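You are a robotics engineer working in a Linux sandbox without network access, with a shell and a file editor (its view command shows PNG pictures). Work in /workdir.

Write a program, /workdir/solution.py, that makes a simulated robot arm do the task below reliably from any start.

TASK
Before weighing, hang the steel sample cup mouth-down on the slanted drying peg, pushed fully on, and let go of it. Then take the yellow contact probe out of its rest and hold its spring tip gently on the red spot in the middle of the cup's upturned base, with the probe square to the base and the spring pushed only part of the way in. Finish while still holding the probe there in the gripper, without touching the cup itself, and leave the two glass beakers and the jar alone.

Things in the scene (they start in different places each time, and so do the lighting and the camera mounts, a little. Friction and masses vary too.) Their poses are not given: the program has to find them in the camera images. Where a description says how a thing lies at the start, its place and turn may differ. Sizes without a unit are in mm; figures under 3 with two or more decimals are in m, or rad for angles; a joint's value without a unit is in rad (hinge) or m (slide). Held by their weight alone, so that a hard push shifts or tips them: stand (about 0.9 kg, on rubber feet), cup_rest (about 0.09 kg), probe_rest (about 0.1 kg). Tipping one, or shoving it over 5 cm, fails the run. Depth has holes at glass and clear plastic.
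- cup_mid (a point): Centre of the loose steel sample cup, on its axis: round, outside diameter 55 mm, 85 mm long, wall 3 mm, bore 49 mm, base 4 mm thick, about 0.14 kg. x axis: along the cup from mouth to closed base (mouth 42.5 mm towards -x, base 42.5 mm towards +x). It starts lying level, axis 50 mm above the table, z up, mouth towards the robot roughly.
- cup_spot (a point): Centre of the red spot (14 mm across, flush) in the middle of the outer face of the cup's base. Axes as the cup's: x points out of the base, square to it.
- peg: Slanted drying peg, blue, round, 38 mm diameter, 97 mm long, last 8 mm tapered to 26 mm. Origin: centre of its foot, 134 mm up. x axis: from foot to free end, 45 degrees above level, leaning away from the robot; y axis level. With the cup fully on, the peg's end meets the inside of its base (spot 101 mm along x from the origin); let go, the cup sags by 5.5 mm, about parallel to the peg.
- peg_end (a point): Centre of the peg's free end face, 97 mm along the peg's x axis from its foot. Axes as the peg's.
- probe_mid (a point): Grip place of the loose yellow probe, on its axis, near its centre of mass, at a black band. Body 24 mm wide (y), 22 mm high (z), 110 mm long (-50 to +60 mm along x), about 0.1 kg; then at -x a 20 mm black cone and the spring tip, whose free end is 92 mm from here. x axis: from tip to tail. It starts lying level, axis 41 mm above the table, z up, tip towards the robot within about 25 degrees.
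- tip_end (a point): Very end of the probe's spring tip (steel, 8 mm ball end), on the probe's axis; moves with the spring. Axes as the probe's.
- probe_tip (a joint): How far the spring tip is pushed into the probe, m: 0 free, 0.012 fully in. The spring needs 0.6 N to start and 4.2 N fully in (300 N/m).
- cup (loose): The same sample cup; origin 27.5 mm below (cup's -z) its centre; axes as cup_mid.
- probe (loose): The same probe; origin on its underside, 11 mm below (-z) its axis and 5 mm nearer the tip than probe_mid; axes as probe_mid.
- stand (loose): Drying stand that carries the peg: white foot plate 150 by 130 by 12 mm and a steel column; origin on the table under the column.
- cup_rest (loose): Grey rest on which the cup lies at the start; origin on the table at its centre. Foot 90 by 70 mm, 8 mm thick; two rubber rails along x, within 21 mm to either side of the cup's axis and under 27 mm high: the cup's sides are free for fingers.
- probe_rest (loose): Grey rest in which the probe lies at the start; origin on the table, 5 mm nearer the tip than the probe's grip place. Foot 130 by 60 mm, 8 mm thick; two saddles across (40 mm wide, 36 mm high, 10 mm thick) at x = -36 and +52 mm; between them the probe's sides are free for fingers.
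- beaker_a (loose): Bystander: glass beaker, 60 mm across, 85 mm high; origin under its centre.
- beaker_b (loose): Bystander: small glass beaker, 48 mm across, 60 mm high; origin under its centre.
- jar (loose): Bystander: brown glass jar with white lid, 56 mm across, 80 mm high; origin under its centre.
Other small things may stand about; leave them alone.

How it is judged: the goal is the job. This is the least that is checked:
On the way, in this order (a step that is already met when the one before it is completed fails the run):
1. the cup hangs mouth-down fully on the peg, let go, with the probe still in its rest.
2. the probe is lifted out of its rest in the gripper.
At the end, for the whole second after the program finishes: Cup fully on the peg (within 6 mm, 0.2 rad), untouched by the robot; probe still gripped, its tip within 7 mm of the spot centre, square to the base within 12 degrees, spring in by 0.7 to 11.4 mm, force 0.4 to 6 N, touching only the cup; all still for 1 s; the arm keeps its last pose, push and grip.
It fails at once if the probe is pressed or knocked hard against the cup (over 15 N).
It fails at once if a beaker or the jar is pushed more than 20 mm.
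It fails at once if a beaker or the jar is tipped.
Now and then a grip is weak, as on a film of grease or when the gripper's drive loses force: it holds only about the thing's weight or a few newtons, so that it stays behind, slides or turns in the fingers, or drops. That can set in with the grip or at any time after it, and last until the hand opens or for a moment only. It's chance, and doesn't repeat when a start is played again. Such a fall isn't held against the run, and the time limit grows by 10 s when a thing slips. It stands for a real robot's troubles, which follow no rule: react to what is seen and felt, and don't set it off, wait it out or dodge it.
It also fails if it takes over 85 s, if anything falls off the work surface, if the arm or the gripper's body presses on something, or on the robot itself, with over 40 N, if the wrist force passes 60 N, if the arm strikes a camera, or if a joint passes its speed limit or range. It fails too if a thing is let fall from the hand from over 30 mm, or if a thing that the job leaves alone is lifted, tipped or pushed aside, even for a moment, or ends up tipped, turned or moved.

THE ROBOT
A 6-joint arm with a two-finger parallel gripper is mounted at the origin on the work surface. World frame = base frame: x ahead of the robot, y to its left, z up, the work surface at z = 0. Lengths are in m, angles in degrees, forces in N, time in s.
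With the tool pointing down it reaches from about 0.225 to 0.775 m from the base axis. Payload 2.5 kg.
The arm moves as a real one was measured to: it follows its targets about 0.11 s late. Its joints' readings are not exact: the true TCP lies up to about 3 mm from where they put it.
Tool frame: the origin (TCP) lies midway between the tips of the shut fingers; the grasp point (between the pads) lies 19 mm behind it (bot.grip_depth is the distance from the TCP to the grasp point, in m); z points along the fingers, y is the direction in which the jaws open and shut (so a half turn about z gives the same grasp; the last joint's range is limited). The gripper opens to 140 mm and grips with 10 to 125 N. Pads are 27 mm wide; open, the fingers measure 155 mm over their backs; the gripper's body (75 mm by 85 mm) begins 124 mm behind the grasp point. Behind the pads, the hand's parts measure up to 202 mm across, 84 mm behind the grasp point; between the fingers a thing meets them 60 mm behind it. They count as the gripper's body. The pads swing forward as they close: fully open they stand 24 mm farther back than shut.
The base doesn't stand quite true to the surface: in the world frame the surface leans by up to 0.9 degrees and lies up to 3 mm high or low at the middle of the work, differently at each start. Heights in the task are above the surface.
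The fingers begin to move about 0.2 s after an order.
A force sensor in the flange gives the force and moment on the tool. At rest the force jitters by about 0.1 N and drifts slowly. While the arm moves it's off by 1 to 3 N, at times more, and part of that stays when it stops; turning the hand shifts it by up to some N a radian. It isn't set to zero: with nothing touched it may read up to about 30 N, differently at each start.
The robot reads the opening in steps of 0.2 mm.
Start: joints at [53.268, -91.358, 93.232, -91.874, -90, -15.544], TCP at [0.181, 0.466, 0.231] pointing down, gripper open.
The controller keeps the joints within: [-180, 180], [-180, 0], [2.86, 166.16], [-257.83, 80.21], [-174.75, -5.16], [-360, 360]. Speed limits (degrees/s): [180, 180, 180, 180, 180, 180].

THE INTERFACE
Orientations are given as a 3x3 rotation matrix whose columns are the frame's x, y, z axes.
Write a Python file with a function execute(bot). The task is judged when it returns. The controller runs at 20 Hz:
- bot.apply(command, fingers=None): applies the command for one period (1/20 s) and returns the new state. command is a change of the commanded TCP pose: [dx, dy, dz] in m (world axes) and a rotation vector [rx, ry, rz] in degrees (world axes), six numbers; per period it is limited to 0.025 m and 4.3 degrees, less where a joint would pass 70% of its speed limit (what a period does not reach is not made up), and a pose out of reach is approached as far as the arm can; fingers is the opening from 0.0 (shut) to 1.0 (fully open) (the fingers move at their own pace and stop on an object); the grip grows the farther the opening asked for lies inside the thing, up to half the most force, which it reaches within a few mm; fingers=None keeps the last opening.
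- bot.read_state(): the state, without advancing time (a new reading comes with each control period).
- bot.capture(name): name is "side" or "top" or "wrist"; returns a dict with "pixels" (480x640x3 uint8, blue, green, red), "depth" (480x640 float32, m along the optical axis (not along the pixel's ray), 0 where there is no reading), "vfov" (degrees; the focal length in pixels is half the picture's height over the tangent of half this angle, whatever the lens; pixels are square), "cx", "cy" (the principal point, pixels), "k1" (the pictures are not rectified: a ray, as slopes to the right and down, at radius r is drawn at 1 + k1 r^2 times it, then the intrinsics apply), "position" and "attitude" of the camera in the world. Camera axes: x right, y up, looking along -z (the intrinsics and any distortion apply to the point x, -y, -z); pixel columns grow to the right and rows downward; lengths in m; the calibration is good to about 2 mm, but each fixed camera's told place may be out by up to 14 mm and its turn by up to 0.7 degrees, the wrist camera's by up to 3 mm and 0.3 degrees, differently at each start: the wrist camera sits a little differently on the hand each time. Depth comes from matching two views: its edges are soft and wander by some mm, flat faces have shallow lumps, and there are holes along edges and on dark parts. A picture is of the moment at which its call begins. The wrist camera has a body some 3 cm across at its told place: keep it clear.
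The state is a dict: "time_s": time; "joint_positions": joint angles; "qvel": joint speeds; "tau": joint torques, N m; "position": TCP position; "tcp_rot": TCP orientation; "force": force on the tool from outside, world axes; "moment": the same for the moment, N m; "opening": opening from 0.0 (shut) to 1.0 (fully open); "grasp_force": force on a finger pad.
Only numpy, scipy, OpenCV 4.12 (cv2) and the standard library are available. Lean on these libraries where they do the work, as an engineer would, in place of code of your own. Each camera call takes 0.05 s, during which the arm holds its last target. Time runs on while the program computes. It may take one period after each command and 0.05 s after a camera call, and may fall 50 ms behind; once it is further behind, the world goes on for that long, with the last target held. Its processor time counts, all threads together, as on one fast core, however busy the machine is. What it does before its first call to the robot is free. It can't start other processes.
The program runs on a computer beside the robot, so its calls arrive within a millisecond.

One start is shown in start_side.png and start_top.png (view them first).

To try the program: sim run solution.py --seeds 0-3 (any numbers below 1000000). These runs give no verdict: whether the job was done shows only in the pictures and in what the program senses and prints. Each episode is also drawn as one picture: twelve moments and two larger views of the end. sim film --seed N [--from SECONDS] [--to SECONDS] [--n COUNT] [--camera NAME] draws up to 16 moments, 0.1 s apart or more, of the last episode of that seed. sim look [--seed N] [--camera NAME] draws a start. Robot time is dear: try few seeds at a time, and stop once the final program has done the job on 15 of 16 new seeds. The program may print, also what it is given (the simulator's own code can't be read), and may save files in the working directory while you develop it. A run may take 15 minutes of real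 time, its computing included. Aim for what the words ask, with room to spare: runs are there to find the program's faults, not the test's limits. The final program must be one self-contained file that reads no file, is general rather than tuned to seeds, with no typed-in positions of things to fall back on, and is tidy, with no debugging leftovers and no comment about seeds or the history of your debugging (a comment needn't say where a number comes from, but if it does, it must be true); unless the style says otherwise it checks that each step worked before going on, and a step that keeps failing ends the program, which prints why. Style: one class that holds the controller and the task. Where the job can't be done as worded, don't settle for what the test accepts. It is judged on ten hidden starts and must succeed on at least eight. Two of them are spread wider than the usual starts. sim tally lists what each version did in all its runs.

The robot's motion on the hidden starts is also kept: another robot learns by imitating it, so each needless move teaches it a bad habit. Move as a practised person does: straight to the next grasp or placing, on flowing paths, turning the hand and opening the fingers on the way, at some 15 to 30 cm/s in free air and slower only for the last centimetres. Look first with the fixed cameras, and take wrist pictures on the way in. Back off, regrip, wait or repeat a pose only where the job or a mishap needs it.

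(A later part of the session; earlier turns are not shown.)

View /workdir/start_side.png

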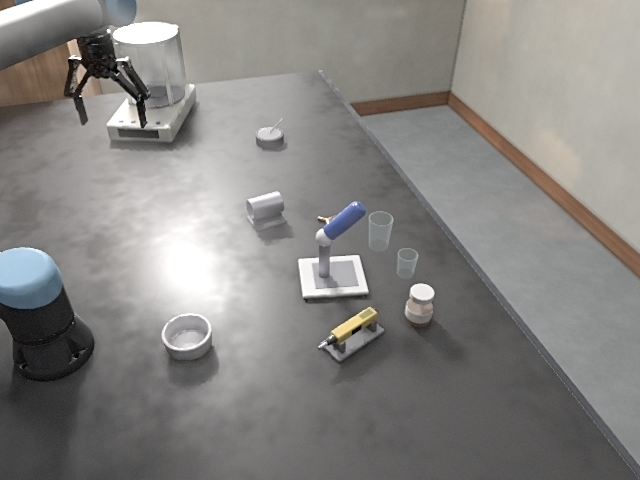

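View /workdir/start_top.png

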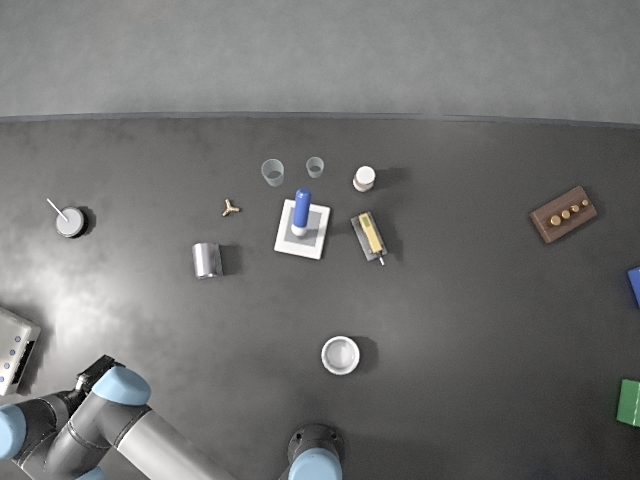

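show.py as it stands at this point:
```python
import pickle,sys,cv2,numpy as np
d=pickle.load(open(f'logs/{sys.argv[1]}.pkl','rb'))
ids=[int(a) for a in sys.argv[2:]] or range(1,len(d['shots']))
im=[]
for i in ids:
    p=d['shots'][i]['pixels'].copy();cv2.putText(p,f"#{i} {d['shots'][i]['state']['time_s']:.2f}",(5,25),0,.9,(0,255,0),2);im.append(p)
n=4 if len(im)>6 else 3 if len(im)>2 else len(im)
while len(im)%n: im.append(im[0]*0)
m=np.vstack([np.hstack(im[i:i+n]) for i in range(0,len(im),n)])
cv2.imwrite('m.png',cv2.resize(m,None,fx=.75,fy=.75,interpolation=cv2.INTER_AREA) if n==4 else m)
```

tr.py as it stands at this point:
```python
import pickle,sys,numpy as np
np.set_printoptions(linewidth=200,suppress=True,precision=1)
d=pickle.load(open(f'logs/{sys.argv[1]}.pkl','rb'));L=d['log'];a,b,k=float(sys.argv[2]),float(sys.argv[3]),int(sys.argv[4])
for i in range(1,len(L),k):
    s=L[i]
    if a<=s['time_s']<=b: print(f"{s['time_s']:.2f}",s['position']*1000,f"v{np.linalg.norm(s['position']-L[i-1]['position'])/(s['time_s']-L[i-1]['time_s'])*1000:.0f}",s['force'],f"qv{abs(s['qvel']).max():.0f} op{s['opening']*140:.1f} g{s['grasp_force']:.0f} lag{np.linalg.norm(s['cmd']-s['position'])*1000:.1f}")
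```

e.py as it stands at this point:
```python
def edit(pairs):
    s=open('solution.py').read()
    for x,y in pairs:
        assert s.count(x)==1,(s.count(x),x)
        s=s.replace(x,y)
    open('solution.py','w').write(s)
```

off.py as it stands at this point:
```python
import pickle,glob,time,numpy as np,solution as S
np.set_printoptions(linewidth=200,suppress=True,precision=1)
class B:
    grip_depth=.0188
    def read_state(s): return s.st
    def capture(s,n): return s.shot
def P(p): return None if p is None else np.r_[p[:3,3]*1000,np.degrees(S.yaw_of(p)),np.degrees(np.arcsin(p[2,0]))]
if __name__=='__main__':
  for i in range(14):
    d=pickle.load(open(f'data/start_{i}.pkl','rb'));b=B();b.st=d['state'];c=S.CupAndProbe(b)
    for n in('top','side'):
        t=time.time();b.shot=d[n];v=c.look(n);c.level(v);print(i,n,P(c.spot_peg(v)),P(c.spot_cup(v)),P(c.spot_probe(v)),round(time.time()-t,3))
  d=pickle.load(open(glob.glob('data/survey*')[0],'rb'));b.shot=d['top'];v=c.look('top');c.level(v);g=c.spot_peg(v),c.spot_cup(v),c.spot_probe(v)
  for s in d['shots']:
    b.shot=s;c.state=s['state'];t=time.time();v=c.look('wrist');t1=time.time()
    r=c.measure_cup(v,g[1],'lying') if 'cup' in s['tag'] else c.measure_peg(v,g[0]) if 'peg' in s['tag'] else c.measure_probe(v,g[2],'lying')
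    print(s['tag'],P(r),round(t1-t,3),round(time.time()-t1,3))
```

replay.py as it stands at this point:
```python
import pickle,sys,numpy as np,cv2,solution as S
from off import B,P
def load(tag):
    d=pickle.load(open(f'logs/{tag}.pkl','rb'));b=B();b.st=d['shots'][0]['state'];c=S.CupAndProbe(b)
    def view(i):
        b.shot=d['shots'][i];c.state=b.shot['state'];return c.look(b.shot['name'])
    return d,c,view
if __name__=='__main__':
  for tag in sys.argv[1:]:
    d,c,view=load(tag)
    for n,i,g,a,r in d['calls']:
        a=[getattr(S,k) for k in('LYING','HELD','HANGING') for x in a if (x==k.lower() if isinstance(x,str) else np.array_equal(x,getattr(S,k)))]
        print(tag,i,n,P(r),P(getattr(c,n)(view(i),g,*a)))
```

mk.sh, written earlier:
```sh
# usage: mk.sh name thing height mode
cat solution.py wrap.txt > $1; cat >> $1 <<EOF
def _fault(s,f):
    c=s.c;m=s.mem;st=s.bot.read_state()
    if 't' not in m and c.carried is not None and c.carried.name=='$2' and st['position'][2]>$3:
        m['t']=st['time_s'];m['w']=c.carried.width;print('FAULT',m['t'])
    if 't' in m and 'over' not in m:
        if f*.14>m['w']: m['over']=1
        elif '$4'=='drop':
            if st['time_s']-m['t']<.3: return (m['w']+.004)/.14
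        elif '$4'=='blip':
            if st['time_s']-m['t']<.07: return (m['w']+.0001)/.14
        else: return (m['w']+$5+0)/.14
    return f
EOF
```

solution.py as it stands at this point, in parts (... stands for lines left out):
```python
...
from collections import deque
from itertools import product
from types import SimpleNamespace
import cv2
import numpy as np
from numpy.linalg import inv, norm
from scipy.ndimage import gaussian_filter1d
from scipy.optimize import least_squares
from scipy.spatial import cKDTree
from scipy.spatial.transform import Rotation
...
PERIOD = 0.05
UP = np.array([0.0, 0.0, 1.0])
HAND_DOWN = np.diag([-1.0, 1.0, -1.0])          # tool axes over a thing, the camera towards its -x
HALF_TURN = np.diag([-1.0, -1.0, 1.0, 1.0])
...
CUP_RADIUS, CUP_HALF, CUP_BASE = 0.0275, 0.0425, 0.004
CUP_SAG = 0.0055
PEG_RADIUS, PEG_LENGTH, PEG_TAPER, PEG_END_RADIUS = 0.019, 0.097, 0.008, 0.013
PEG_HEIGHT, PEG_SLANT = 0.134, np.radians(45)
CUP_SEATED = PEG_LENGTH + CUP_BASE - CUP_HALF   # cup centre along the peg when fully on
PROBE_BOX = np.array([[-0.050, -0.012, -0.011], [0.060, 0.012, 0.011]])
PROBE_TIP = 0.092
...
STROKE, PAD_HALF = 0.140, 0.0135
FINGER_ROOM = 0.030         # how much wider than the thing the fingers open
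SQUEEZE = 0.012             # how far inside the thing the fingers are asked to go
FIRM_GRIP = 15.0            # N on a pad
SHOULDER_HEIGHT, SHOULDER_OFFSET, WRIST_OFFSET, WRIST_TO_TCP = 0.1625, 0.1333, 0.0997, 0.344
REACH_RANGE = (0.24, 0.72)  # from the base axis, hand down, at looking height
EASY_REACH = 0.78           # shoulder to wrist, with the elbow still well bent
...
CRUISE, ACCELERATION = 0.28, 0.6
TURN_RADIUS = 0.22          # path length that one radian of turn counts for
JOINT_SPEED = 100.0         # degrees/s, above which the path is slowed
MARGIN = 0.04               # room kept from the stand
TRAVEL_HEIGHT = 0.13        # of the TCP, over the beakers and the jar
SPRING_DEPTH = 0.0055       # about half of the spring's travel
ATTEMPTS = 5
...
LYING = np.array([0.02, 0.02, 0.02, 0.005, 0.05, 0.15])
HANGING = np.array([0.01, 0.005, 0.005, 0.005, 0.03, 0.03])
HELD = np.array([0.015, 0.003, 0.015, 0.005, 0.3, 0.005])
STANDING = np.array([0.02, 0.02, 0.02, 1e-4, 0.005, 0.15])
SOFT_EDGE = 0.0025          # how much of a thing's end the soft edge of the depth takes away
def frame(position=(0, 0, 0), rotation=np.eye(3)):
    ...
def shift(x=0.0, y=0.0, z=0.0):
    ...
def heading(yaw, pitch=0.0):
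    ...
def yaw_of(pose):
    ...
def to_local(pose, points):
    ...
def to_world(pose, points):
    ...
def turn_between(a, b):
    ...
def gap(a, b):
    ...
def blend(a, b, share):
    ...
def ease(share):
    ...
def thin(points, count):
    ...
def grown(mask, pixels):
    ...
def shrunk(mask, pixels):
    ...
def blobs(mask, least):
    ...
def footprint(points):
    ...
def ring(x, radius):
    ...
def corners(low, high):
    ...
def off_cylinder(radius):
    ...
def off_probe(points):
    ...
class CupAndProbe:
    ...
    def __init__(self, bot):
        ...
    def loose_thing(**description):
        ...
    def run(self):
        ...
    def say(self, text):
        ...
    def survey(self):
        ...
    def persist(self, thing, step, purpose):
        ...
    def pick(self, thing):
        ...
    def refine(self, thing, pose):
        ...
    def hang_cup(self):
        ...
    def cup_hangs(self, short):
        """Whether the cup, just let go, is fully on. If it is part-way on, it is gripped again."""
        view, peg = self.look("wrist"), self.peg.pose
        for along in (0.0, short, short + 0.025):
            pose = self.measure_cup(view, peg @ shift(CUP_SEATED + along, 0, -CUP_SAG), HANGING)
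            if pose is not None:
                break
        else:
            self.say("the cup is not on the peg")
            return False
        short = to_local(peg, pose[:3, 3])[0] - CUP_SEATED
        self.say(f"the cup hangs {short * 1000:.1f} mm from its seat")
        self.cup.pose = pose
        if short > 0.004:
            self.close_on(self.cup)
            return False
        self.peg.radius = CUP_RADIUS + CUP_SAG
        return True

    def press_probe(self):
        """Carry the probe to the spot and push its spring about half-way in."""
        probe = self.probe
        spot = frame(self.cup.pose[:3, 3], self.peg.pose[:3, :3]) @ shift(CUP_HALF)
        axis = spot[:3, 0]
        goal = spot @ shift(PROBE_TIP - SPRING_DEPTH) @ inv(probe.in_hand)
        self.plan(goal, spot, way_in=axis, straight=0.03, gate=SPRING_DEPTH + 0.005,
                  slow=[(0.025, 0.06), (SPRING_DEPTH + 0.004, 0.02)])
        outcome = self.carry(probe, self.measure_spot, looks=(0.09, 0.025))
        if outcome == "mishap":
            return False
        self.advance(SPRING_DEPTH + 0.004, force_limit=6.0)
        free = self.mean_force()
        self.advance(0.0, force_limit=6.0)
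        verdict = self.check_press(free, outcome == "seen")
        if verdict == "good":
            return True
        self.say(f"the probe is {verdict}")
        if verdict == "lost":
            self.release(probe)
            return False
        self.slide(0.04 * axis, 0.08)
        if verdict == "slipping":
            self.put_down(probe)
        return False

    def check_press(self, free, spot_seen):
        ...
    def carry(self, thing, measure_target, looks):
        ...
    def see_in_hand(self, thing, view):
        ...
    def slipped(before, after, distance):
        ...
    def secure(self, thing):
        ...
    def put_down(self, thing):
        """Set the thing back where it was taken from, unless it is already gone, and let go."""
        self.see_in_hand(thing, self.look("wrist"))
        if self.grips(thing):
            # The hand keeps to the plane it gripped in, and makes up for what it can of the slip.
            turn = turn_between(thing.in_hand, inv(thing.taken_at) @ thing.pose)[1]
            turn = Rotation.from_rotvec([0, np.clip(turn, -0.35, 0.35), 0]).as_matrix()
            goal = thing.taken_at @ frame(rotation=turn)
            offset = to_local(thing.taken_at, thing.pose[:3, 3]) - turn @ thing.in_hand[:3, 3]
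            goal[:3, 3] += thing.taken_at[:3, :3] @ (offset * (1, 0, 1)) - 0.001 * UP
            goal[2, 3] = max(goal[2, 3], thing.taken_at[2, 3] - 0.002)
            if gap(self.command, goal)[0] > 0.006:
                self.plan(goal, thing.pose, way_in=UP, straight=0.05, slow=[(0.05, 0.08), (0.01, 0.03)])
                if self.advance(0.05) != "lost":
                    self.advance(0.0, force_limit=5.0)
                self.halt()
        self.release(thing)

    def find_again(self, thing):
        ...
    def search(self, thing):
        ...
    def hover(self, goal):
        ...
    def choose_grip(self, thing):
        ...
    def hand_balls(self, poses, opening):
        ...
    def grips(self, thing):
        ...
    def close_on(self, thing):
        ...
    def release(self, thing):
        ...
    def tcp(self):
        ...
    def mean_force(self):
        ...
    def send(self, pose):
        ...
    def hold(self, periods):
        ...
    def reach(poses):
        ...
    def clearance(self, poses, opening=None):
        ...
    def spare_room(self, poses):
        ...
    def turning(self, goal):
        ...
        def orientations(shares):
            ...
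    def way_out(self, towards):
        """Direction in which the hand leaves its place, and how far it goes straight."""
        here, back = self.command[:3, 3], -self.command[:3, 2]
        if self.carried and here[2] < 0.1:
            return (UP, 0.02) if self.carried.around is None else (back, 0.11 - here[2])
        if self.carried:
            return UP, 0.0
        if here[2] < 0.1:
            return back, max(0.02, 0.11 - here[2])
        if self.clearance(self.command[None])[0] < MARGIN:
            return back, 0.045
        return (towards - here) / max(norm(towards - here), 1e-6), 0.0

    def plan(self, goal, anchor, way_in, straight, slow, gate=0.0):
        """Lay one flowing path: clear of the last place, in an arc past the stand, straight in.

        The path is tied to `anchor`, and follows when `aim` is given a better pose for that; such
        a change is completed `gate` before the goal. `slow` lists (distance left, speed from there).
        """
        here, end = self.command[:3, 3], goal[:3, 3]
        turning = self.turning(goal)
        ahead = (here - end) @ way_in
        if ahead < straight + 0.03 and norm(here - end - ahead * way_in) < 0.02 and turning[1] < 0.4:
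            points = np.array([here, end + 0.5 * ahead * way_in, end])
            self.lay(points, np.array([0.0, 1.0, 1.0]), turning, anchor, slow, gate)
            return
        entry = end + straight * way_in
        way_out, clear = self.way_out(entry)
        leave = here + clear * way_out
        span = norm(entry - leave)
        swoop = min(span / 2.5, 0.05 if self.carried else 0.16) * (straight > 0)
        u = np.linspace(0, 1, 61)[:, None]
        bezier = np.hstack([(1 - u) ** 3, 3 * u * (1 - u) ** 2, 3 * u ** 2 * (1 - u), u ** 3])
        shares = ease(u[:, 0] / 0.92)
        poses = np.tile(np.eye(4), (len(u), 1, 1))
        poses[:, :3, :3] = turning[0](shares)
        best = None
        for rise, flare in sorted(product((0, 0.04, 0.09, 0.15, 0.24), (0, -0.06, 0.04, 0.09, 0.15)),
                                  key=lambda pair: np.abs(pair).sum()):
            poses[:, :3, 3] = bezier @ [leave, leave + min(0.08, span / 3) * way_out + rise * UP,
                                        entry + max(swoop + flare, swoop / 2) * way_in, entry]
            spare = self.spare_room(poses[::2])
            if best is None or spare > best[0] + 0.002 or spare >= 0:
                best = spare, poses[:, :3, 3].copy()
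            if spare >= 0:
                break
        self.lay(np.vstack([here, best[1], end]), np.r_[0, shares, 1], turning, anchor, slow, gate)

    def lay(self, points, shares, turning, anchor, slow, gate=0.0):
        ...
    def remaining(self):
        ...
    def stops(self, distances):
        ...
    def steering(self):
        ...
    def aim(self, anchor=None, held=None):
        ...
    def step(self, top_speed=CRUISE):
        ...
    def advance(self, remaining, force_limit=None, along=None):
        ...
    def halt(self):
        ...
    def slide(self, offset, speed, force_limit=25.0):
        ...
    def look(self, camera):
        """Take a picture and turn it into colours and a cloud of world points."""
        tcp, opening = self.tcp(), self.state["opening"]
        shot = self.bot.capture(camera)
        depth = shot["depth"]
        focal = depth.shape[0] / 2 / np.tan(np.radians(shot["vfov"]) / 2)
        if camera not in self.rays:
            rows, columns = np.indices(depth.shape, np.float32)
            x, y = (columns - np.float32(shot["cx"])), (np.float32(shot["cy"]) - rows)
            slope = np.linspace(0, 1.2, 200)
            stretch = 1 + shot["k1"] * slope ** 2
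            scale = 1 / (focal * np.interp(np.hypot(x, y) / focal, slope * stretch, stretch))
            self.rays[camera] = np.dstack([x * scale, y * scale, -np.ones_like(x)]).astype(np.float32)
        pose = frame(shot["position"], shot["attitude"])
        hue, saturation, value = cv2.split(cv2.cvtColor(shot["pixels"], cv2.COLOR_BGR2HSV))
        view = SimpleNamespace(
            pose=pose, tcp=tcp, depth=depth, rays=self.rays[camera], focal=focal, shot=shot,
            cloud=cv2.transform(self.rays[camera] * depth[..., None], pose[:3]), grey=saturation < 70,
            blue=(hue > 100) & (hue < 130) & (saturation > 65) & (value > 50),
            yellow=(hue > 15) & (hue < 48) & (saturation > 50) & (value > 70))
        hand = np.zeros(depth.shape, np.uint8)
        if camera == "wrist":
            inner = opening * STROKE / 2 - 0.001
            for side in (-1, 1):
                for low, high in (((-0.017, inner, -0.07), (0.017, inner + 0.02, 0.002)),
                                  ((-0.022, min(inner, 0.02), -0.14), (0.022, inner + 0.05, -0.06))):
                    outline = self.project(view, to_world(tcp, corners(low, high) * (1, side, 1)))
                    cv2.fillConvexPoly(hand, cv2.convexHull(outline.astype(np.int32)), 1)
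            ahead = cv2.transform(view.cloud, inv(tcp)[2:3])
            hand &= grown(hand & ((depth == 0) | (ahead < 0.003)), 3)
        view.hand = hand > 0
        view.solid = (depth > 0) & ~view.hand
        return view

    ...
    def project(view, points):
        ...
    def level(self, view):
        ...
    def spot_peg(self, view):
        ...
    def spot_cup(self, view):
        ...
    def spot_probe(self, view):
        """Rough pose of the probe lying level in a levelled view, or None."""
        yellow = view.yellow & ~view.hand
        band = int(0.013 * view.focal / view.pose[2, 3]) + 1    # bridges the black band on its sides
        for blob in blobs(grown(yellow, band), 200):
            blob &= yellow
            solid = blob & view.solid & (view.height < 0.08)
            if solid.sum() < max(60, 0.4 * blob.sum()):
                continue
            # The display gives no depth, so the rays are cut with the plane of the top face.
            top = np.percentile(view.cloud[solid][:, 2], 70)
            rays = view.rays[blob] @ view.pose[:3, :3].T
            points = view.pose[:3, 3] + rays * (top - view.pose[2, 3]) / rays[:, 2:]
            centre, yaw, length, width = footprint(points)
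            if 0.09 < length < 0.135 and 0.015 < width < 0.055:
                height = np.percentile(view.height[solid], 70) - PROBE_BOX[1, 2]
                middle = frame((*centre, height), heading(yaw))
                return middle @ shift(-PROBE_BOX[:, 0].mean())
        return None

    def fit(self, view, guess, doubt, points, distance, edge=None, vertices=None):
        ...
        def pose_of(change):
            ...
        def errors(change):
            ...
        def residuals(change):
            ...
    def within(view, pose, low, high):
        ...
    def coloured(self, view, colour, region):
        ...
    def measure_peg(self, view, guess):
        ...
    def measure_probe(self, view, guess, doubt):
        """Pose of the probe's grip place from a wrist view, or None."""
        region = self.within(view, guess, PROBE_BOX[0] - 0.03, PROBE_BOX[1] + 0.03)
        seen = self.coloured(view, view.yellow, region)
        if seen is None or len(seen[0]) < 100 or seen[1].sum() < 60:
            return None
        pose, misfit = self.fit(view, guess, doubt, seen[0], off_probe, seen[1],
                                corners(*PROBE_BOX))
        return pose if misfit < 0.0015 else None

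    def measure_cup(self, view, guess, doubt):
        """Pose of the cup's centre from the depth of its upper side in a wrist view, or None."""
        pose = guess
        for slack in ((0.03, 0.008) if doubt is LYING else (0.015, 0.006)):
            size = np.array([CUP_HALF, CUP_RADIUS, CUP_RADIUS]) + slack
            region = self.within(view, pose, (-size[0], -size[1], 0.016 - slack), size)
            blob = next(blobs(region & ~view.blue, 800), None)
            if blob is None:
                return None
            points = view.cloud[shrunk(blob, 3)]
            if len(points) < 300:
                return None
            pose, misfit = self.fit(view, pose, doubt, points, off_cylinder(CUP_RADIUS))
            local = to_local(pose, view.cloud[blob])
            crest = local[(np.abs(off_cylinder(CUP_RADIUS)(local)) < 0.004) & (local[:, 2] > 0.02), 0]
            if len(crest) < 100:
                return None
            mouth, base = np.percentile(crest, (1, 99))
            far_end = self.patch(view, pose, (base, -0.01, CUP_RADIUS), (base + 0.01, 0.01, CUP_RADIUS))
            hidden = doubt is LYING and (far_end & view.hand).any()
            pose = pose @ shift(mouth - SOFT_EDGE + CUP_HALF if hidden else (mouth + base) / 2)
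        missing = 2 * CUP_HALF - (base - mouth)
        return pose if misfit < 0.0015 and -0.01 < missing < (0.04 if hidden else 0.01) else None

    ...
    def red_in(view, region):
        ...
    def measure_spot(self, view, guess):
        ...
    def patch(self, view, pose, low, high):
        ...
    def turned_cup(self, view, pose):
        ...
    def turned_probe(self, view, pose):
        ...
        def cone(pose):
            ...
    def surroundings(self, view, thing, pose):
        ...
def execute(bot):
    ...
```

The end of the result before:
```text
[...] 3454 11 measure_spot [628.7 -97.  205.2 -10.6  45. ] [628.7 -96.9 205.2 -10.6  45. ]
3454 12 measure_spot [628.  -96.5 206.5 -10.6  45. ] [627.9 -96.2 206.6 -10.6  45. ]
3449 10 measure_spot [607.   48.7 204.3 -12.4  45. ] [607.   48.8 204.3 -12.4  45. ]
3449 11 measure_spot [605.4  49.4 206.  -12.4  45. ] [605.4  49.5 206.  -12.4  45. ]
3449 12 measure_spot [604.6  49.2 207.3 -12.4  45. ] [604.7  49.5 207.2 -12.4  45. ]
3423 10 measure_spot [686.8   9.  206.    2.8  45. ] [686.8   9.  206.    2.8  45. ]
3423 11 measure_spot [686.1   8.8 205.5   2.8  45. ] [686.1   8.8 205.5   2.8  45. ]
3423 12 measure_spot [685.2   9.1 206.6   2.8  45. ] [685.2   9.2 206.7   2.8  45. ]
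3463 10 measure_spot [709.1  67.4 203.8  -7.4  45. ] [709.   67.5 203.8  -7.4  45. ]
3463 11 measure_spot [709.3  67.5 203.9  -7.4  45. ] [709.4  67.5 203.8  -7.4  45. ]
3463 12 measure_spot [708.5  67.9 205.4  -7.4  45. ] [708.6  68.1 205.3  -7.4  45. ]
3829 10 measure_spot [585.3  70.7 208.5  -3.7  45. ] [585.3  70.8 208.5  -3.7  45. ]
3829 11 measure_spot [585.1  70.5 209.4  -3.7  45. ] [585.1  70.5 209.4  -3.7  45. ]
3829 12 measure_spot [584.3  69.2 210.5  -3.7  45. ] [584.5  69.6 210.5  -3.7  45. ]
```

```bash
cd /workdir; bash mk.sh f1.py cup 0.0 weak -0.00002; bash mk.sh f2.py probe 0.0 weak -0.00002;  bash mk.sh f3.py probe 0.25 weak -0.00006; bash mk.sh f4.py cup 0.15 drop 0;
sim run f1.py --seeds 11 | grep -v "drawn"; sim run f2.py --seeds 12| grep -v "drawn\|measure_[cs]\|peg"; sim run f3.py --seeds 13| grep -v "drawn\|measure_c\|peg"; sim run f4.py --seeds 9 | grep -v "measure_\|drawn"
```

```text
seed 11: ran (16.05 s)
  peaks (forces smoothed over 0.04 s; joint_speed as a share of its limit): {'wrist_N': 9.34, 'joint_speed': 0.5}
  printed:
       2.40 #1 measure_cup  [589.8 192.4  44.4 -21.9   0.8] [18.3  9.6 -4.  -3.8  0.8]
       2.75 #2 measure_cup  [589.8 192.1  44.4 -22.6   0.5] [ 0.1 -0.2 -0.  -0.7 -0.3]
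    FAULT 3.95
       4.30 #3 measure_cup  [590.3 192.1  66.5 -22.6   0.6] [0.3 1.3 0.3 0.  0. ]
       5.40 #4 measure_cup  [618.7   4.5 216.4 -16.6  31.3] [-0.3 -0.   0.1  0.   0.1]
       5.40 #4 measure_peg  [508.2 -82.8 134.7 -14.8  45. ] [ 3.1 -3.5 -2.1 -0.6  0. ]
       5.85 #5 measure_cup  [627.3 -87.5 248.8 -15.2  43.1] [ 0.  -0.1 -0.1  0.  -0.1]
       5.85 #5 measure_peg  [506.8 -81.8 134.1 -15.1  45. ] [-1.6  0.6  0.7 -0.2  0. ]
       8.05 #6 measure_cup  [549.6 -93.6 172.1 -14.1  45.4] [-0.2 -0.2  0.9  1.5  0.4]
      8.1 s  the cup hangs -0.2 mm from its seat
       9.70 #7 measure_probe  [ 487.5 -247.2   38.3    9.4    0.4] [-3.5 -1.6 -1.1  0.8  0.4]
       10.00 #8 measure_probe  [ 487.4 -247.    38.4    8.9    0.4] [-0.1  0.3  0.1 -0.5 -0.1]
       11.55 #9 measure_probe  [ 487.9 -245.4   60.6    8.9    0.3] [ 0.6  1.1 -0.   0.1 -0.1]
       12.80 #10 measure_probe  [ 632.3 -168.9  274.7   -9.6   34.6] [ 0.1  0.2 -0.   0.  -0.1]
       12.80 #10 measure_spot  [581.1 -98.  199.4 -15.1  45. ] [-0.9  3.9 -3.   0.  -0. ]
       13.35 #11 measure_probe  [ 662.2 -121.9  284.4  -15.    45.2] [-0.  -0.7  0.2  0.1  0.3]
       13.35 #11 measure_spot  [ 577.3 -100.2  203.8  -15.1   45. ] [ 0.9 -3.1  5.3  0.  -0. ]
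       14.60 #12 measure_probe  [ 636.7 -115.6  265.2  -15.1   44.8] [ 0.1  0.6 -0.1  0.  -0.2]
       14.60 #12 measure_spot  [ 577.  -100.3  204.6  -15.1   45. ] [ 0.4 -0.2  0.8  0.  -0. ]
     14.6 s  tip 0.9 mm from the spot's centre, 0.2 degrees off square, spring in 5.6 mm, force 2.6 N
     14.6 s  done
    log 3302
1 run
seed 12: ran (20.55 s)
  peaks (forces smoothed over 0.04 s; joint_speed as a share of its limit): {'wrist_N': 21.44, 'joint_speed': 0.44}
  printed:
      8.6 s  the cup hangs -0.1 mm from its seat
       10.55 #7 measure_probe  [610.2 281.8  44.8   8.    0.8] [-2.3  5.5  5.4  0.9  0.8]
       10.90 #8 measure_probe  [609.9 282.   44.7   7.8   0.6] [-0.3  0.2 -0.1 -0.3 -0.2]
    FAULT 12.05
       12.40 #9 measure_probe  [610.7 280.5  60.6   7.8   6. ] [ 0.7 -0.5 -6.1  0.1  5.3]
     12.4 s  the grip on the probe has failed
       12.80 #10 measure_probe  [610.7 268.4  81.7   6.7  12.7] [-4.  -0.1 -7.6 -0.4  4.9]
       14.20 #11 measure_probe  [620.3 281.6  48.2   8.6   1.5] [10.3 -1.7  3.4  0.8  0.9]
       14.20 #12 measure_probe  [620.2 281.4  48.2   8.9   1.4] [-0.1 -0.2 -0.   0.3 -0.1]
       15.95 #13 measure_probe  [620.  279.5  70.1   8.9   0.9] [-0.3 -0.5  0.1  0.1 -0.6]
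       17.40 #14 measure_probe  [661.5  15.6 272.8  -6.5  37.9] [ 0.  -0.5  0.   0.1 -0.9]
       17.85 #15 measure_probe  [657.5 -46.5 291.7  -9.2  44.6] [-0.   2.1 -0.5 -0.1 -0.2]
       19.10 #16 measure_probe  [633.6 -48.9 269.3  -9.2  45.7] [ 0.  -0.1  0.3 -0.1  0.6]
     19.1 s  tip 0.6 mm from the spot's centre, 0.7 degrees off square, spring in 5.3 mm, force 3.0 N
     19.1 s  done
    log 3368
1 run
seed 13: ran (17.9 s)
  peaks (forces smoothed over 0.04 s; joint_speed as a share of its limit): {'wrist_N': 9.71, 'joint_speed': 0.41}
  printed:
      9.2 s  the cup hangs -0.4 mm from its seat
       11.15 #7 measure_probe  [521.5 269.3  45.4  22.8  -0.3] [-2.9  7.6  5.2 -0.3 -0.3]
       11.45 #8 measure_probe  [521.6 269.2  45.4  22.8  -0.3] [ 0.1 -0.2  0.1 -0.  -0. ]
       13.00 #9 measure_probe  [522.4 269.7  67.2  22.7  -0.6] [ 0.8  1.4 -0.3 -0.  -0.4]
    FAULT 14.55
       14.70 #10 measure_probe  [718.7  -2.4 285.4  -2.7  39.2] [1.1 0.4 0.1 0.1 0.1]
       14.70 #10 measure_spot  [652.6 -57.1 206.2  -6.7  45. ] [ 1.1 -0.2  0.8 -0.  -0. ]
       15.25 #11 measure_probe  [734.  -65.9 288.7  -6.7  45. ] [ 0.1 -0.3  0.3 -0.   0.1]
       15.25 #11 measure_spot  [652.7 -57.2 205.   -6.7  45. ] [-0.7 -0.1 -0.9 -0.  -0. ]
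       16.45 #12 measure_probe  [713.7 -64.2 266.4  -6.7  45. ] [ 0.1  0.2 -0.1 -0.   0. ]
       16.45 #12 measure_spot  [651.8 -57.1 206.6  -6.7  45. ] [ 0.4  0.1  1.7 -0.  -0. ]
     16.4 s  tip 1.8 mm from the spot's centre, 0.1 degrees off square, spring in 5.6 mm, force 2.0 N
     16.4 s  done
    log 3812
1 run
seed 9: ran (27.1 s)
  peaks (forces smoothed over 0.04 s; joint_speed as a share of its limit): {'wrist_N': 9.6, 'joint_speed': 0.46}
  printed:
    FAULT 4.85
      5.2 s  the grip on the cup has failed
      8.7 s  found the cup again, 305 mm from its last place
     18.4 s  the cup hangs -0.6 mm from its seat
     25.6 s  tip 0.7 mm from the spot's centre, 0.2 degrees off square, spring in 5.4 mm, force 1.8 N
     25.6 s  done
    log 3634
1 run
```

```bash
cd /workdir; python3 show.py 3302 10 11 12; cp m.png m2.png; python3 show.py 3368 9 10 11;python3 -c "
import cv2,numpy as np;cv2.imwrite('m.png',np.vstack([cv2.imread('m2.png'),cv2.imread('m.png')]))"; python3 tr.py 3368 11.9 16 1; python3 tr.py 3302 3.9 8.2 4
```

View /workdir/m.png

```text
11.90 [604.1 281.2  26.9] v1 [ 6.8 11.6 -2.7] qv0 op44.2 g0 lag0.0
11.95 [604.1 281.2  26.9] v0 [ 6.4 11.7 -3. ] qv0 op31.7 g0 lag0.0
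12.00 [604.1 281.2  27. ] v4 [ 5.  10.6 -0.9] qv1 op21.6 g63 lag0.2
12.05 [604.3 281.2  27.1] v3 [ 7.1 11.1 -0.2] qv0 op21.6 g63 lag0.3
12.10 [604.2 281.2  27.2] v1 [ 7.7 10.9 -1.8] qv1 op21.6 g63 lag0.4
12.15 [604.  281.1  27.5] v8 [ 7.1 10.9 -4.5] qv3 op21.6 g63 lag0.8
12.20 [603.9 281.1  28.9] v28 [ 6.8 10.9 -5.7] qv6 op21.6 g63 lag2.4
12.25 [603.8 281.1  31.8] v57 [ 6.2 11.  -5.3] qv9 op21.6 g63 lag4.1
12.30 [603.8 281.   36.1] v87 [ 7.2 11.8 -5.8] qv12 op23.9 g3 lag5.7
12.35 [603.9 280.8  41.9] v116 [ 6.8 11.9 -5.6] qv14 op23.9 g0 lag7.3
12.40 [604.2 280.   49.1] v144 [ 6.4 12.5 -4.8] qv12 op23.9 g0 lag8.9
12.50 [605.7 276.4  63.3] v147 [ 7.3 12.2 -3.2] qv8 op23.9 g0 lag4.1
12.55 [606.1 274.4  67.8] v100 [ 5.6 12.3 -4.7] qv10 op23.9 g1 lag6.2
12.60 [606.7 272.   72.2] v99 [ 6.1 11.4 -3.4] qv9 op23.9 g1 lag5.5
12.65 [607.2 270.2  75.4] v75 [ 6.4 11.  -3.1] qv6 op23.9 g0 lag3.1
12.70 [607.5 269.2  77.2] v41 [ 6.  11.4 -3.8] qv3 op23.9 g0 lag1.1
12.75 [607.5 268.7  77.8] v16 [ 6.2 11.6 -3.5] qv1 op23.9 g0 lag0.3
12.80 [607.5 268.6  78. ] v5 [ 6.1 11.5 -3.6] qv0 op23.9 g0 lag0.1
12.90 [607.4 268.5  78.1] v1 [ 5.8 11.8 -3.5] qv2 op23.9 g0 lag0.0
12.95 [607.4 268.7  78. ] v5 [ 5.9 11.4 -3.4] qv8 op23.9 g0 lag0.5
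13.00 [607.3 269.1  77.4] v13 [ 6.  11.5 -3.1] qv16 op23.9 g0 lag1.1
13.05 [607.3 269.8  76.5] v22 [ 6.3 11.4 -2.9] qv23 op23.9 g0 lag1.8
13.10 [607.3 270.6  75.3] v30 [ 5.9 11.7 -2.5] qv26 op23.9 g0 lag2.0
13.15 [607.2 271.6  73.9] v34 [ 6.6 11.3 -3.5] qv28 op23.9 g0 lag2.0
13.20 [607.1 272.5  72.4] v35 [ 6.8 10.9 -2.7] qv30 op23.9 g0 lag2.0
13.25 [607.  273.5  70.9] v36 [ 6.7 10.9 -2.8] qv31 op23.9 g0 lag2.0
13.30 [606.9 274.5  69.5] v35 [ 6.  11.7 -3.7] qv31 op23.9 g0 lag2.0
13.35 [606.8 275.5  68. ] v35 [ 6.6 11.3 -3.3] qv32 op23.9 g0 lag2.0
13.40 [606.7 276.5  66.6] v35 [ 6.6 11.4 -3.3] qv33 op23.9 g0 lag2.0
13.45 [606.6 277.5  65.1] v36 [ 6.3 11.4 -3.4] qv33 op23.9 g0 lag2.0
13.50 [606.6 278.5  63.6] v36 [ 6.1 10.6 -3.1] qv33 op23.9 g0 lag2.0
13.55 [606.5 279.4  61.9] v39 [ 6.  10.9 -2.2] qv29 op23.9 g0 lag2.2
13.60 [606.5 280.1  59.8] v44 [ 7.3 11.1 -3.1] qv22 op23.9 g0 lag2.5
13.65 [606.4 280.7  57.2] v53 [ 6.5 11.1  0.2] qv12 op23.9 g2 lag3.0
13.70 [606.4 281.1  55.1] v43 [ 6.7 10.  21.6] qv6 op24.1 g11 lag3.6
13.75 [606.5 281.5  53.7] v29 [ 9.4 14.5 22.8] qv2 op24.1 g13 lag3.6
13.80 [606.5 281.6  54.2] v10 [ 6.6 13.3  5.8] qv2 op24.1 g10 lag1.1
13.85 [606.5 281.4  54.8] v13 [ 6.7 12.1 -1. ] qv1 op24.1 g8 lag0.5
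13.90 [606.5 281.3  55.1] v6 [ 6.3 11.8 -2.5] qv0 op24.1 g8 lag0.2
13.95 [606.4 281.2  55.1] v2 [ 6.7 11.7 -2.8] qv0 op24.1 g8 lag0.1
14.00 [606.4 281.2  55.1] v1 [ 6.6 11.8 -3. ] qv0 op24.1 g8 lag0.1
14.05 [606.4 281.2  55.1] v0 [ 6.7 11.8 -2.7] qv0 op24.1 g8 lag0.1
14.10 [606.4 281.2  55.1] v0 [ 6.9 12.1 -3. ] qv0 op24.1 g8 lag0.1
14.15 [606.4 281.1  55.1] v1 [ 6.7 11.3 -3. ] qv0 op34.0 g0 lag0.0
14.20 [606.4 281.1  55.1] v0 [ 6.5 11.4 -2.9] qv0 op46.5 g0 lag0.0
14.35 [606.4 281.1  55.1] v0 [ 6.7 11.2 -2.9] qv2 op53.9 g0 lag0.1
14.40 [606.5 281.1  54.8] v6 [ 6.6 10.9 -3. ] qv10 op53.9 g0 lag0.2
14.45 [607.  281.   54.3] v15 [ 6.9 11.  -3.3] qv20 op53.9 g0 lag0.4
14.50 [607.7 280.9  53.4] v22 [ 6.3 11.1 -3.2] qv32 op53.9 g0 lag0.8
14.55 [608.7 280.9  52.3] v31 [ 6.8 11.  -4.6] qv44 op53.9 g0 lag1.2
14.60 [610.  280.9  50.8] v38 [ 7.  11.6 -3.3] qv53 op53.9 g0 lag1.6
14.65 [611.3 280.9  49.3] v41 [ 7.  12.1 -3.2] qv57 op53.9 g0 lag1.9
14.70 [612.7 281.   47.6] v43 [ 6.7 11.3 -3.4] qv58 op53.9 g0 lag2.1
14.75 [614.1 281.   46. ] v43 [ 6.8 11.  -3.3] qv55 op53.9 g0 lag2.2
14.80 [615.2 281.   44.4] v38 [ 6.1 11.3 -2.4] qv46 op53.9 g0 lag2.1
14.85 [616.  281.1  43.1] v31 [ 5.7 11.1 -2.4] qv36 op53.9 g0 lag2.0
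14.90 [616.6 281.1  41.8] v29 [ 5.8 11.1 -2.9] qv27 op53.9 g0 lag1.9
14.95 [616.9 281.   40.3] v31 [ 6.3 10.6 -2.8] qv21 op53.9 g0 lag2.1
15.00 [617.  281.   38.4] v37 [ 6.2 10.9 -3. ] qv17 op53.9 g0 lag2.4
15.05 [616.8 280.9  36.2] v44 [ 6.2 10.9 -2.9] qv14 op53.9 g0 lag2.8
15.10 [616.4 280.8  33.9] v47 [ 6.8 10.8 -4.1] qv10 op53.9 g0 lag2.8
15.15 [616.  280.7  32.1] v37 [ 6.2 11.5 -4.1] qv6 op53.9 g0 lag1.5
15.20 [615.8 280.7  31. ] v22 [ 6.3 11.3 -3.5] qv3 op53.9 g0 lag1.0
15.25 [615.7 280.6  30.4] v12 [ 5.9 10.8 -4.1] qv2 op53.9 g0 lag0.5
15.30 [615.6 280.6  30.1] v6 [ 6.3 10.7 -3.5] qv1 op53.9 g0 lag0.2
15.35 [615.6 280.6  30. ] v2 [ 6.2 10.5 -3.1] qv0 op53.9 g0 lag0.1
15.40 [615.6 280.6  30. ] v1 [ 6.6 10.9 -3.8] qv0 op53.9 g0 lag0.0
15.45 [615.6 280.6  30. ] v0 [ 6.4 10.8 -3.2] qv0 op44.2 g0 lag0.0
15.50 [615.6 280.6  30. ] v0 [ 6.4 11.2 -3.5] qv0 op31.7 g0 lag0.0
15.55 [615.8 280.8  30.3] v8 [ 6.1 11.7  1.5] qv0 op25.1 g61 lag0.4
15.60 [615.8 280.8  30.4] v1 [ 6.  11.8  0.7] qv0 op25.1 g61 lag0.5
15.65 [615.8 280.8  30.4] v1 [ 6.7 12.   0.1] qv1 op25.1 g61 lag0.5
15.70 [615.7 280.7  30.8] v8 [ 6.4 10.9 -4.5] qv3 op25.1 g61 lag0.7
15.75 [615.5 280.6  32.1] v26 [ 6.3 10.7 -5.6] qv6 op25.1 g61 lag2.4
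15.80 [615.4 280.5  34.9] v56 [ 6.7 11.1 -5.7] qv9 op25.1 g61 lag4.1
15.85 [615.4 280.5  39.2] v87 [ 6.5 11.1 -5.9] qv12 op25.1 g61 lag5.7
15.90 [615.5 280.3  45. ] v116 [ 6.6 12.2 -5.8] qv14 op25.1 g61 lag7.4
15.95 [615.8 279.5  52.2] v144 [ 6.3 11.7 -4.6] qv12 op25.1 g61 lag8.9
4.05 [591.1 191.6  27. ] v7 [-3.2  6.4 -8.6] qv3 op53.1 g62 lag0.7
4.25 [590.8 191.3  41.3] v117 [-2.9  7.3 -9.9] qv15 op55.1 g17 lag7.4
4.50 [593.5 178.4  75.9] v186 [-3.   6.9 -9.2] qv20 op55.1 g17 lag12.2
4.70 [600.6 145.1 110.9] v251 [-3.   7.1 -8. ] qv26 op55.1 g17 lag13.9
4.90 [608.9 106.  140.8] v248 [-4.9  7.9 -7.7] qv27 op55.1 g17 lag13.8
5.10 [617.1  64.8 167. ] v247 [-5.5  7.4 -6.6] qv32 op55.1 g17 lag13.7
5.30 [624.9  22.2 190.6] v247 [-6.2  8.  -6.5] qv36 op55.1 g17 lag13.8
5.55 [632.6 -25.8 213.7] v173 [-6.3 10.6 -6.9] qv28 op55.1 g17 lag11.1
5.75 [639.8 -72.6 230.8] v240 [-7.3  6.9 -6.2] qv31 op55.1 g17 lag12.9
6.00 [ 637.3 -108.3  238.8] v76 [-6.6  8.2 -5.9] qv10 op55.1 g17 lag4.2
6.20 [ 624.4 -114.1  228.8] v98 [-7.8  8.  -6.5] qv17 op55.1 g17 lag4.8
6.40 [ 612.4 -111.4  216.6] v85 [-6.8  7.8 -6.4] qv15 op55.1 g17 lag4.4
6.60 [ 600.8 -108.2  204.6] v85 [-7.4  8.5 -6.4] qv14 op55.1 g17 lag4.4
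6.80 [ 589.2 -105.1  192.5] v85 [-7.3  7.9 -7.4] qv14 op55.1 g17 lag4.4
7.00 [ 577.6 -102.   180.5] v85 [-7.2  8.4 -6.2] qv14 op55.1 g17 lag4.4
7.20 [567.9 -99.3 170.5] v51 [-7.8  8.2 -6.6] qv8 op55.1 g17 lag2.2
7.40 [563.7 -98.2 166.2] v18 [-7.2  8.3 -6.4] qv3 op55.1 g17 lag0.7
7.60 [561.5 -97.6 163.9] v15 [-7.1  7.2 -6.5] qv3 op55.1 g17 lag0.5
7.80 [560.5 -97.4 163. ] v2 [-4.   6.9 -4.7] qv1 op55.1 g17 lag0.1
8.00 [560.6 -97.4 162.9] v2 [-7.3  7.6 -4.6] qv0 op65.1 g0 lag0.0
```

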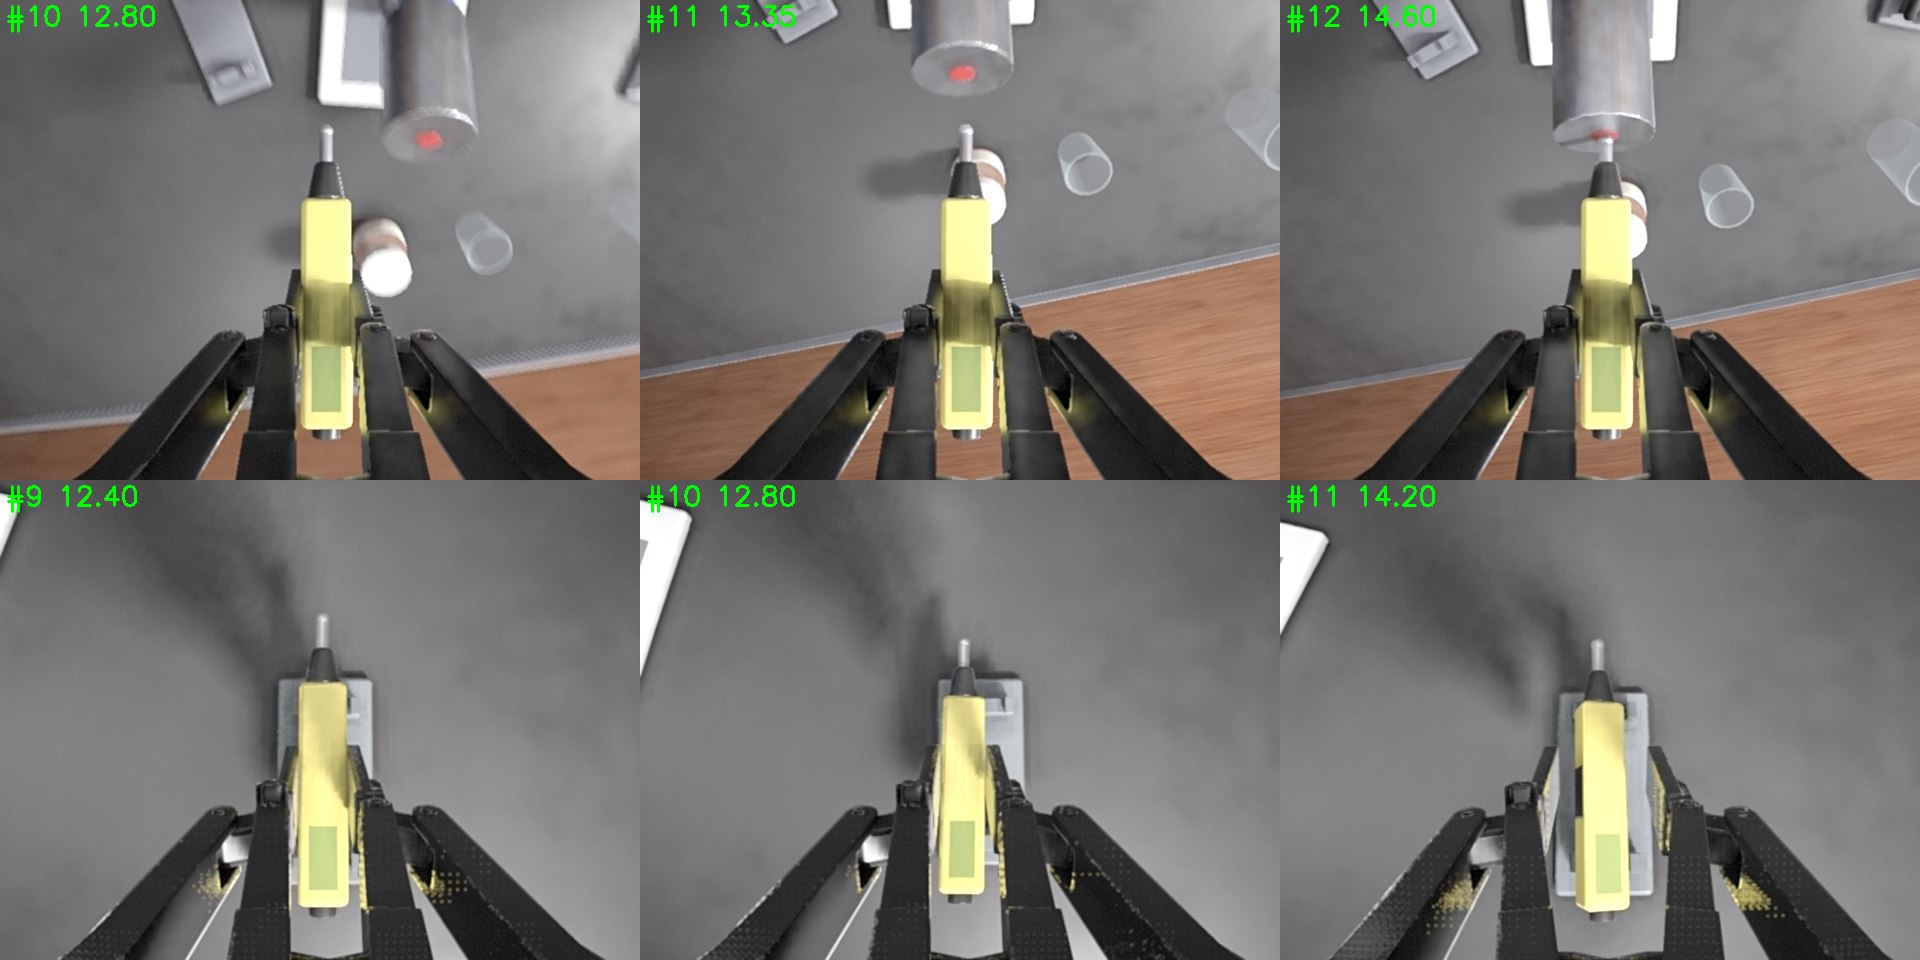

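```bash
cd /workdir; python3 - <<'EOF'
from e import edit
edit([('(UP, 0.02) if self.carried.around is None','(UP, 0.04) if self.carried.around is None'),
('end + 0.5 * ahead * way_in, end])\n            self.lay(points, np.array([0.0, 1.0, 1.0])','end + 0.85 * ahead * way_in, end])\n            self.lay(points, np.array([0.0, 0.7, 1.0])'),
('slow=[(0.05, 0.08), (0.01, 0.03)])','slow=[(0.05, 0.06), (0.018, 0.025)])'),
('''        self.advance(SPRING_DEPTH + 0.004, force_limit=6.0)
        free = self.mean_force()
        self.advance(0.0, force_limit=6.0)
''','''        clear = self.advance(SPRING_DEPTH + 0.004, force_limit=6.0) == "there"
        free = self.mean_force()
        if clear:
            self.advance(0.0, force_limit=6.0)
'''),
('''        view, peg = self.look("wrist"), self.peg.pose
        for along in (0.0, short, short + 0.025):
            pose = self.measure_cup(view, peg @ shift(CUP_SEATED + along, 0, -CUP_SAG), HANGING)
''','''        peg = self.peg.pose
        for along in (0.0, short, short + 0.025, 0.0):
            guess = peg @ shift(CUP_SEATED + along, 0, -CUP_SAG)
            pose = self.measure_cup(self.look("wrist"), guess, HANGING)
'''),
('if short > 0.004:','if short > 0.003:'),
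('''            blob = next(blobs(region & ~view.blue, 800), None)
''','''            blob = next(blobs(region & ~view.blue if doubt is HANGING else region, 800), None)
'''),
(''', grey=saturation < 70,
''',''',
            grey=(saturation < 80) | (value < 60),
'''),
('''        yellow = view.yellow & ~view.hand
''','''        yellow = view.yellow & ~view.hand & ((view.height > 0.014) | (view.depth == 0))
'''),
('PROBE_BOX[0] - 0.03, PROBE_BOX[1] + 0.03)','PROBE_BOX[0] - (0.03, 0.03, 0.007), PROBE_BOX[1] + 0.03)'),
])
EOF
cat > plantest.py <<'E'
import numpy as np,solution as S,pickle,time
from off import B
d=pickle.load(open('data/start_0.pkl','rb'));rng=np.random.default_rng(0);R=[]
def track(c):
    t=c.track;P=np.tile(np.eye(4),(len(t.nodes),1,1));P[:,:3,3]=t.nodes[:,:3];P[:,:3,:3]=t.orientations(t.nodes[:,3])
    cl=c.clearance(P);far=(t.left>.13)&(t.left<t.left[0]-.06)
    return [cl[far].min() if far.any() else .1,c.reach(P).max(),t.left[0]/np.linalg.norm(P[0,:3,3]-P[-1,:3,3]),P[:,2,3].max()]
for k in range(200):
    b=B();b.st=d['state'];c=S.CupAndProbe(b);U=rng.uniform;sg=rng.choice([-1,1]);py=U(-.13,.13)
    c.peg.pose=S.frame((U(.40,.68),py,.134),S.heading(U(-.5,.5),S.PEG_SLANT))
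    c.cup.pose=S.frame((U(.40,.64),np.clip(py+sg*U(.16,.4),-.38,.38),.05),S.heading(U(-.6,.6)))
    c.probe.pose=S.frame((U(.40,.64),np.clip(py-sg*U(.16,.4),-.38,.38),.041),S.heading(U(-.6,.6)))
    row=[];t0=time.time();tl=[]
    for th in(c.cup,c.probe):
        g,op=c.choose_grip(th);goal=th.pose@g;c.plan(goal,th.pose,-goal[:3,2],.07,[]);c.opening=op;row.append(track(c));tl.append(np.degrees(np.arcsin(-g[0,2])))
        c.command=goal;c.carried=th;th.in_hand=S.inv(g);c.opening=th.width-.012
        if th is c.cup: goal=c.peg.pose@S.shift(S.CUP_SEATED-.005)@g;st=.106
        else: goal=c.peg.pose@S.shift(.101+.0865,0,-.0055)@g;st=.03
        c.plan(goal,c.peg.pose,c.peg.pose[:3,0],st,[]);row.append(track(c));c.command=goal;c.carried=None;c.opening=.085;c.peg.radius=.033
    R.append(np.r_[np.ravel(row),tl,time.time()-t0])
R=np.array(R);np.set_printoptions(precision=3)
for i,n in enumerate(['pickcup','hang','pickprobe','press']):
    print(n,'clear',np.percentile(R[:,4*i],[0,5,50]),'reach',np.percentile(R[:,4*i+1],[50,95,100]),'detour',np.percentile(R[:,4*i+2],[50,95,100]),'zmax',np.percentile(R[:,4*i+3],[50,95,100]))
print(np.percentile(R[:,16:],[0,5,20,50,100],axis=0))
E
python3 plantest.py; python3 off.py 2>&1 | grep top | grep -c None;  python3 replay.py 3459 3454 3368 3720| grep None
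```

```text
pickcup clear [0.038 0.041 0.14 ] reach [0.671 0.76  0.769] detour [1.193 1.257 1.293] zmax [0.231 0.274 0.33 ]
hang clear [-0.012 -0.01  -0.004] reach [0.633 0.72  0.73 ] detour [1.622 1.933 2.04 ] zmax [0.241 0.25  0.25 ]
pickprobe clear [0.011 0.011 0.012] reach [0.713 0.765 0.802] detour [1.531 2.139 3.027] zmax [0.245 0.288 0.351]
press clear [0.017 0.022 0.038] reach [0.686 0.725 0.743] detour [1.23  1.315 1.692] zmax [0.272 0.282 0.307]
[[ 8.571  9.429  0.007]
 [12.857 12.571  0.007]
 [15.    22.     0.007]
 [15.    22.     0.008]
 [15.    22.     0.013]]
0
3720 12 measure_probe None None
```

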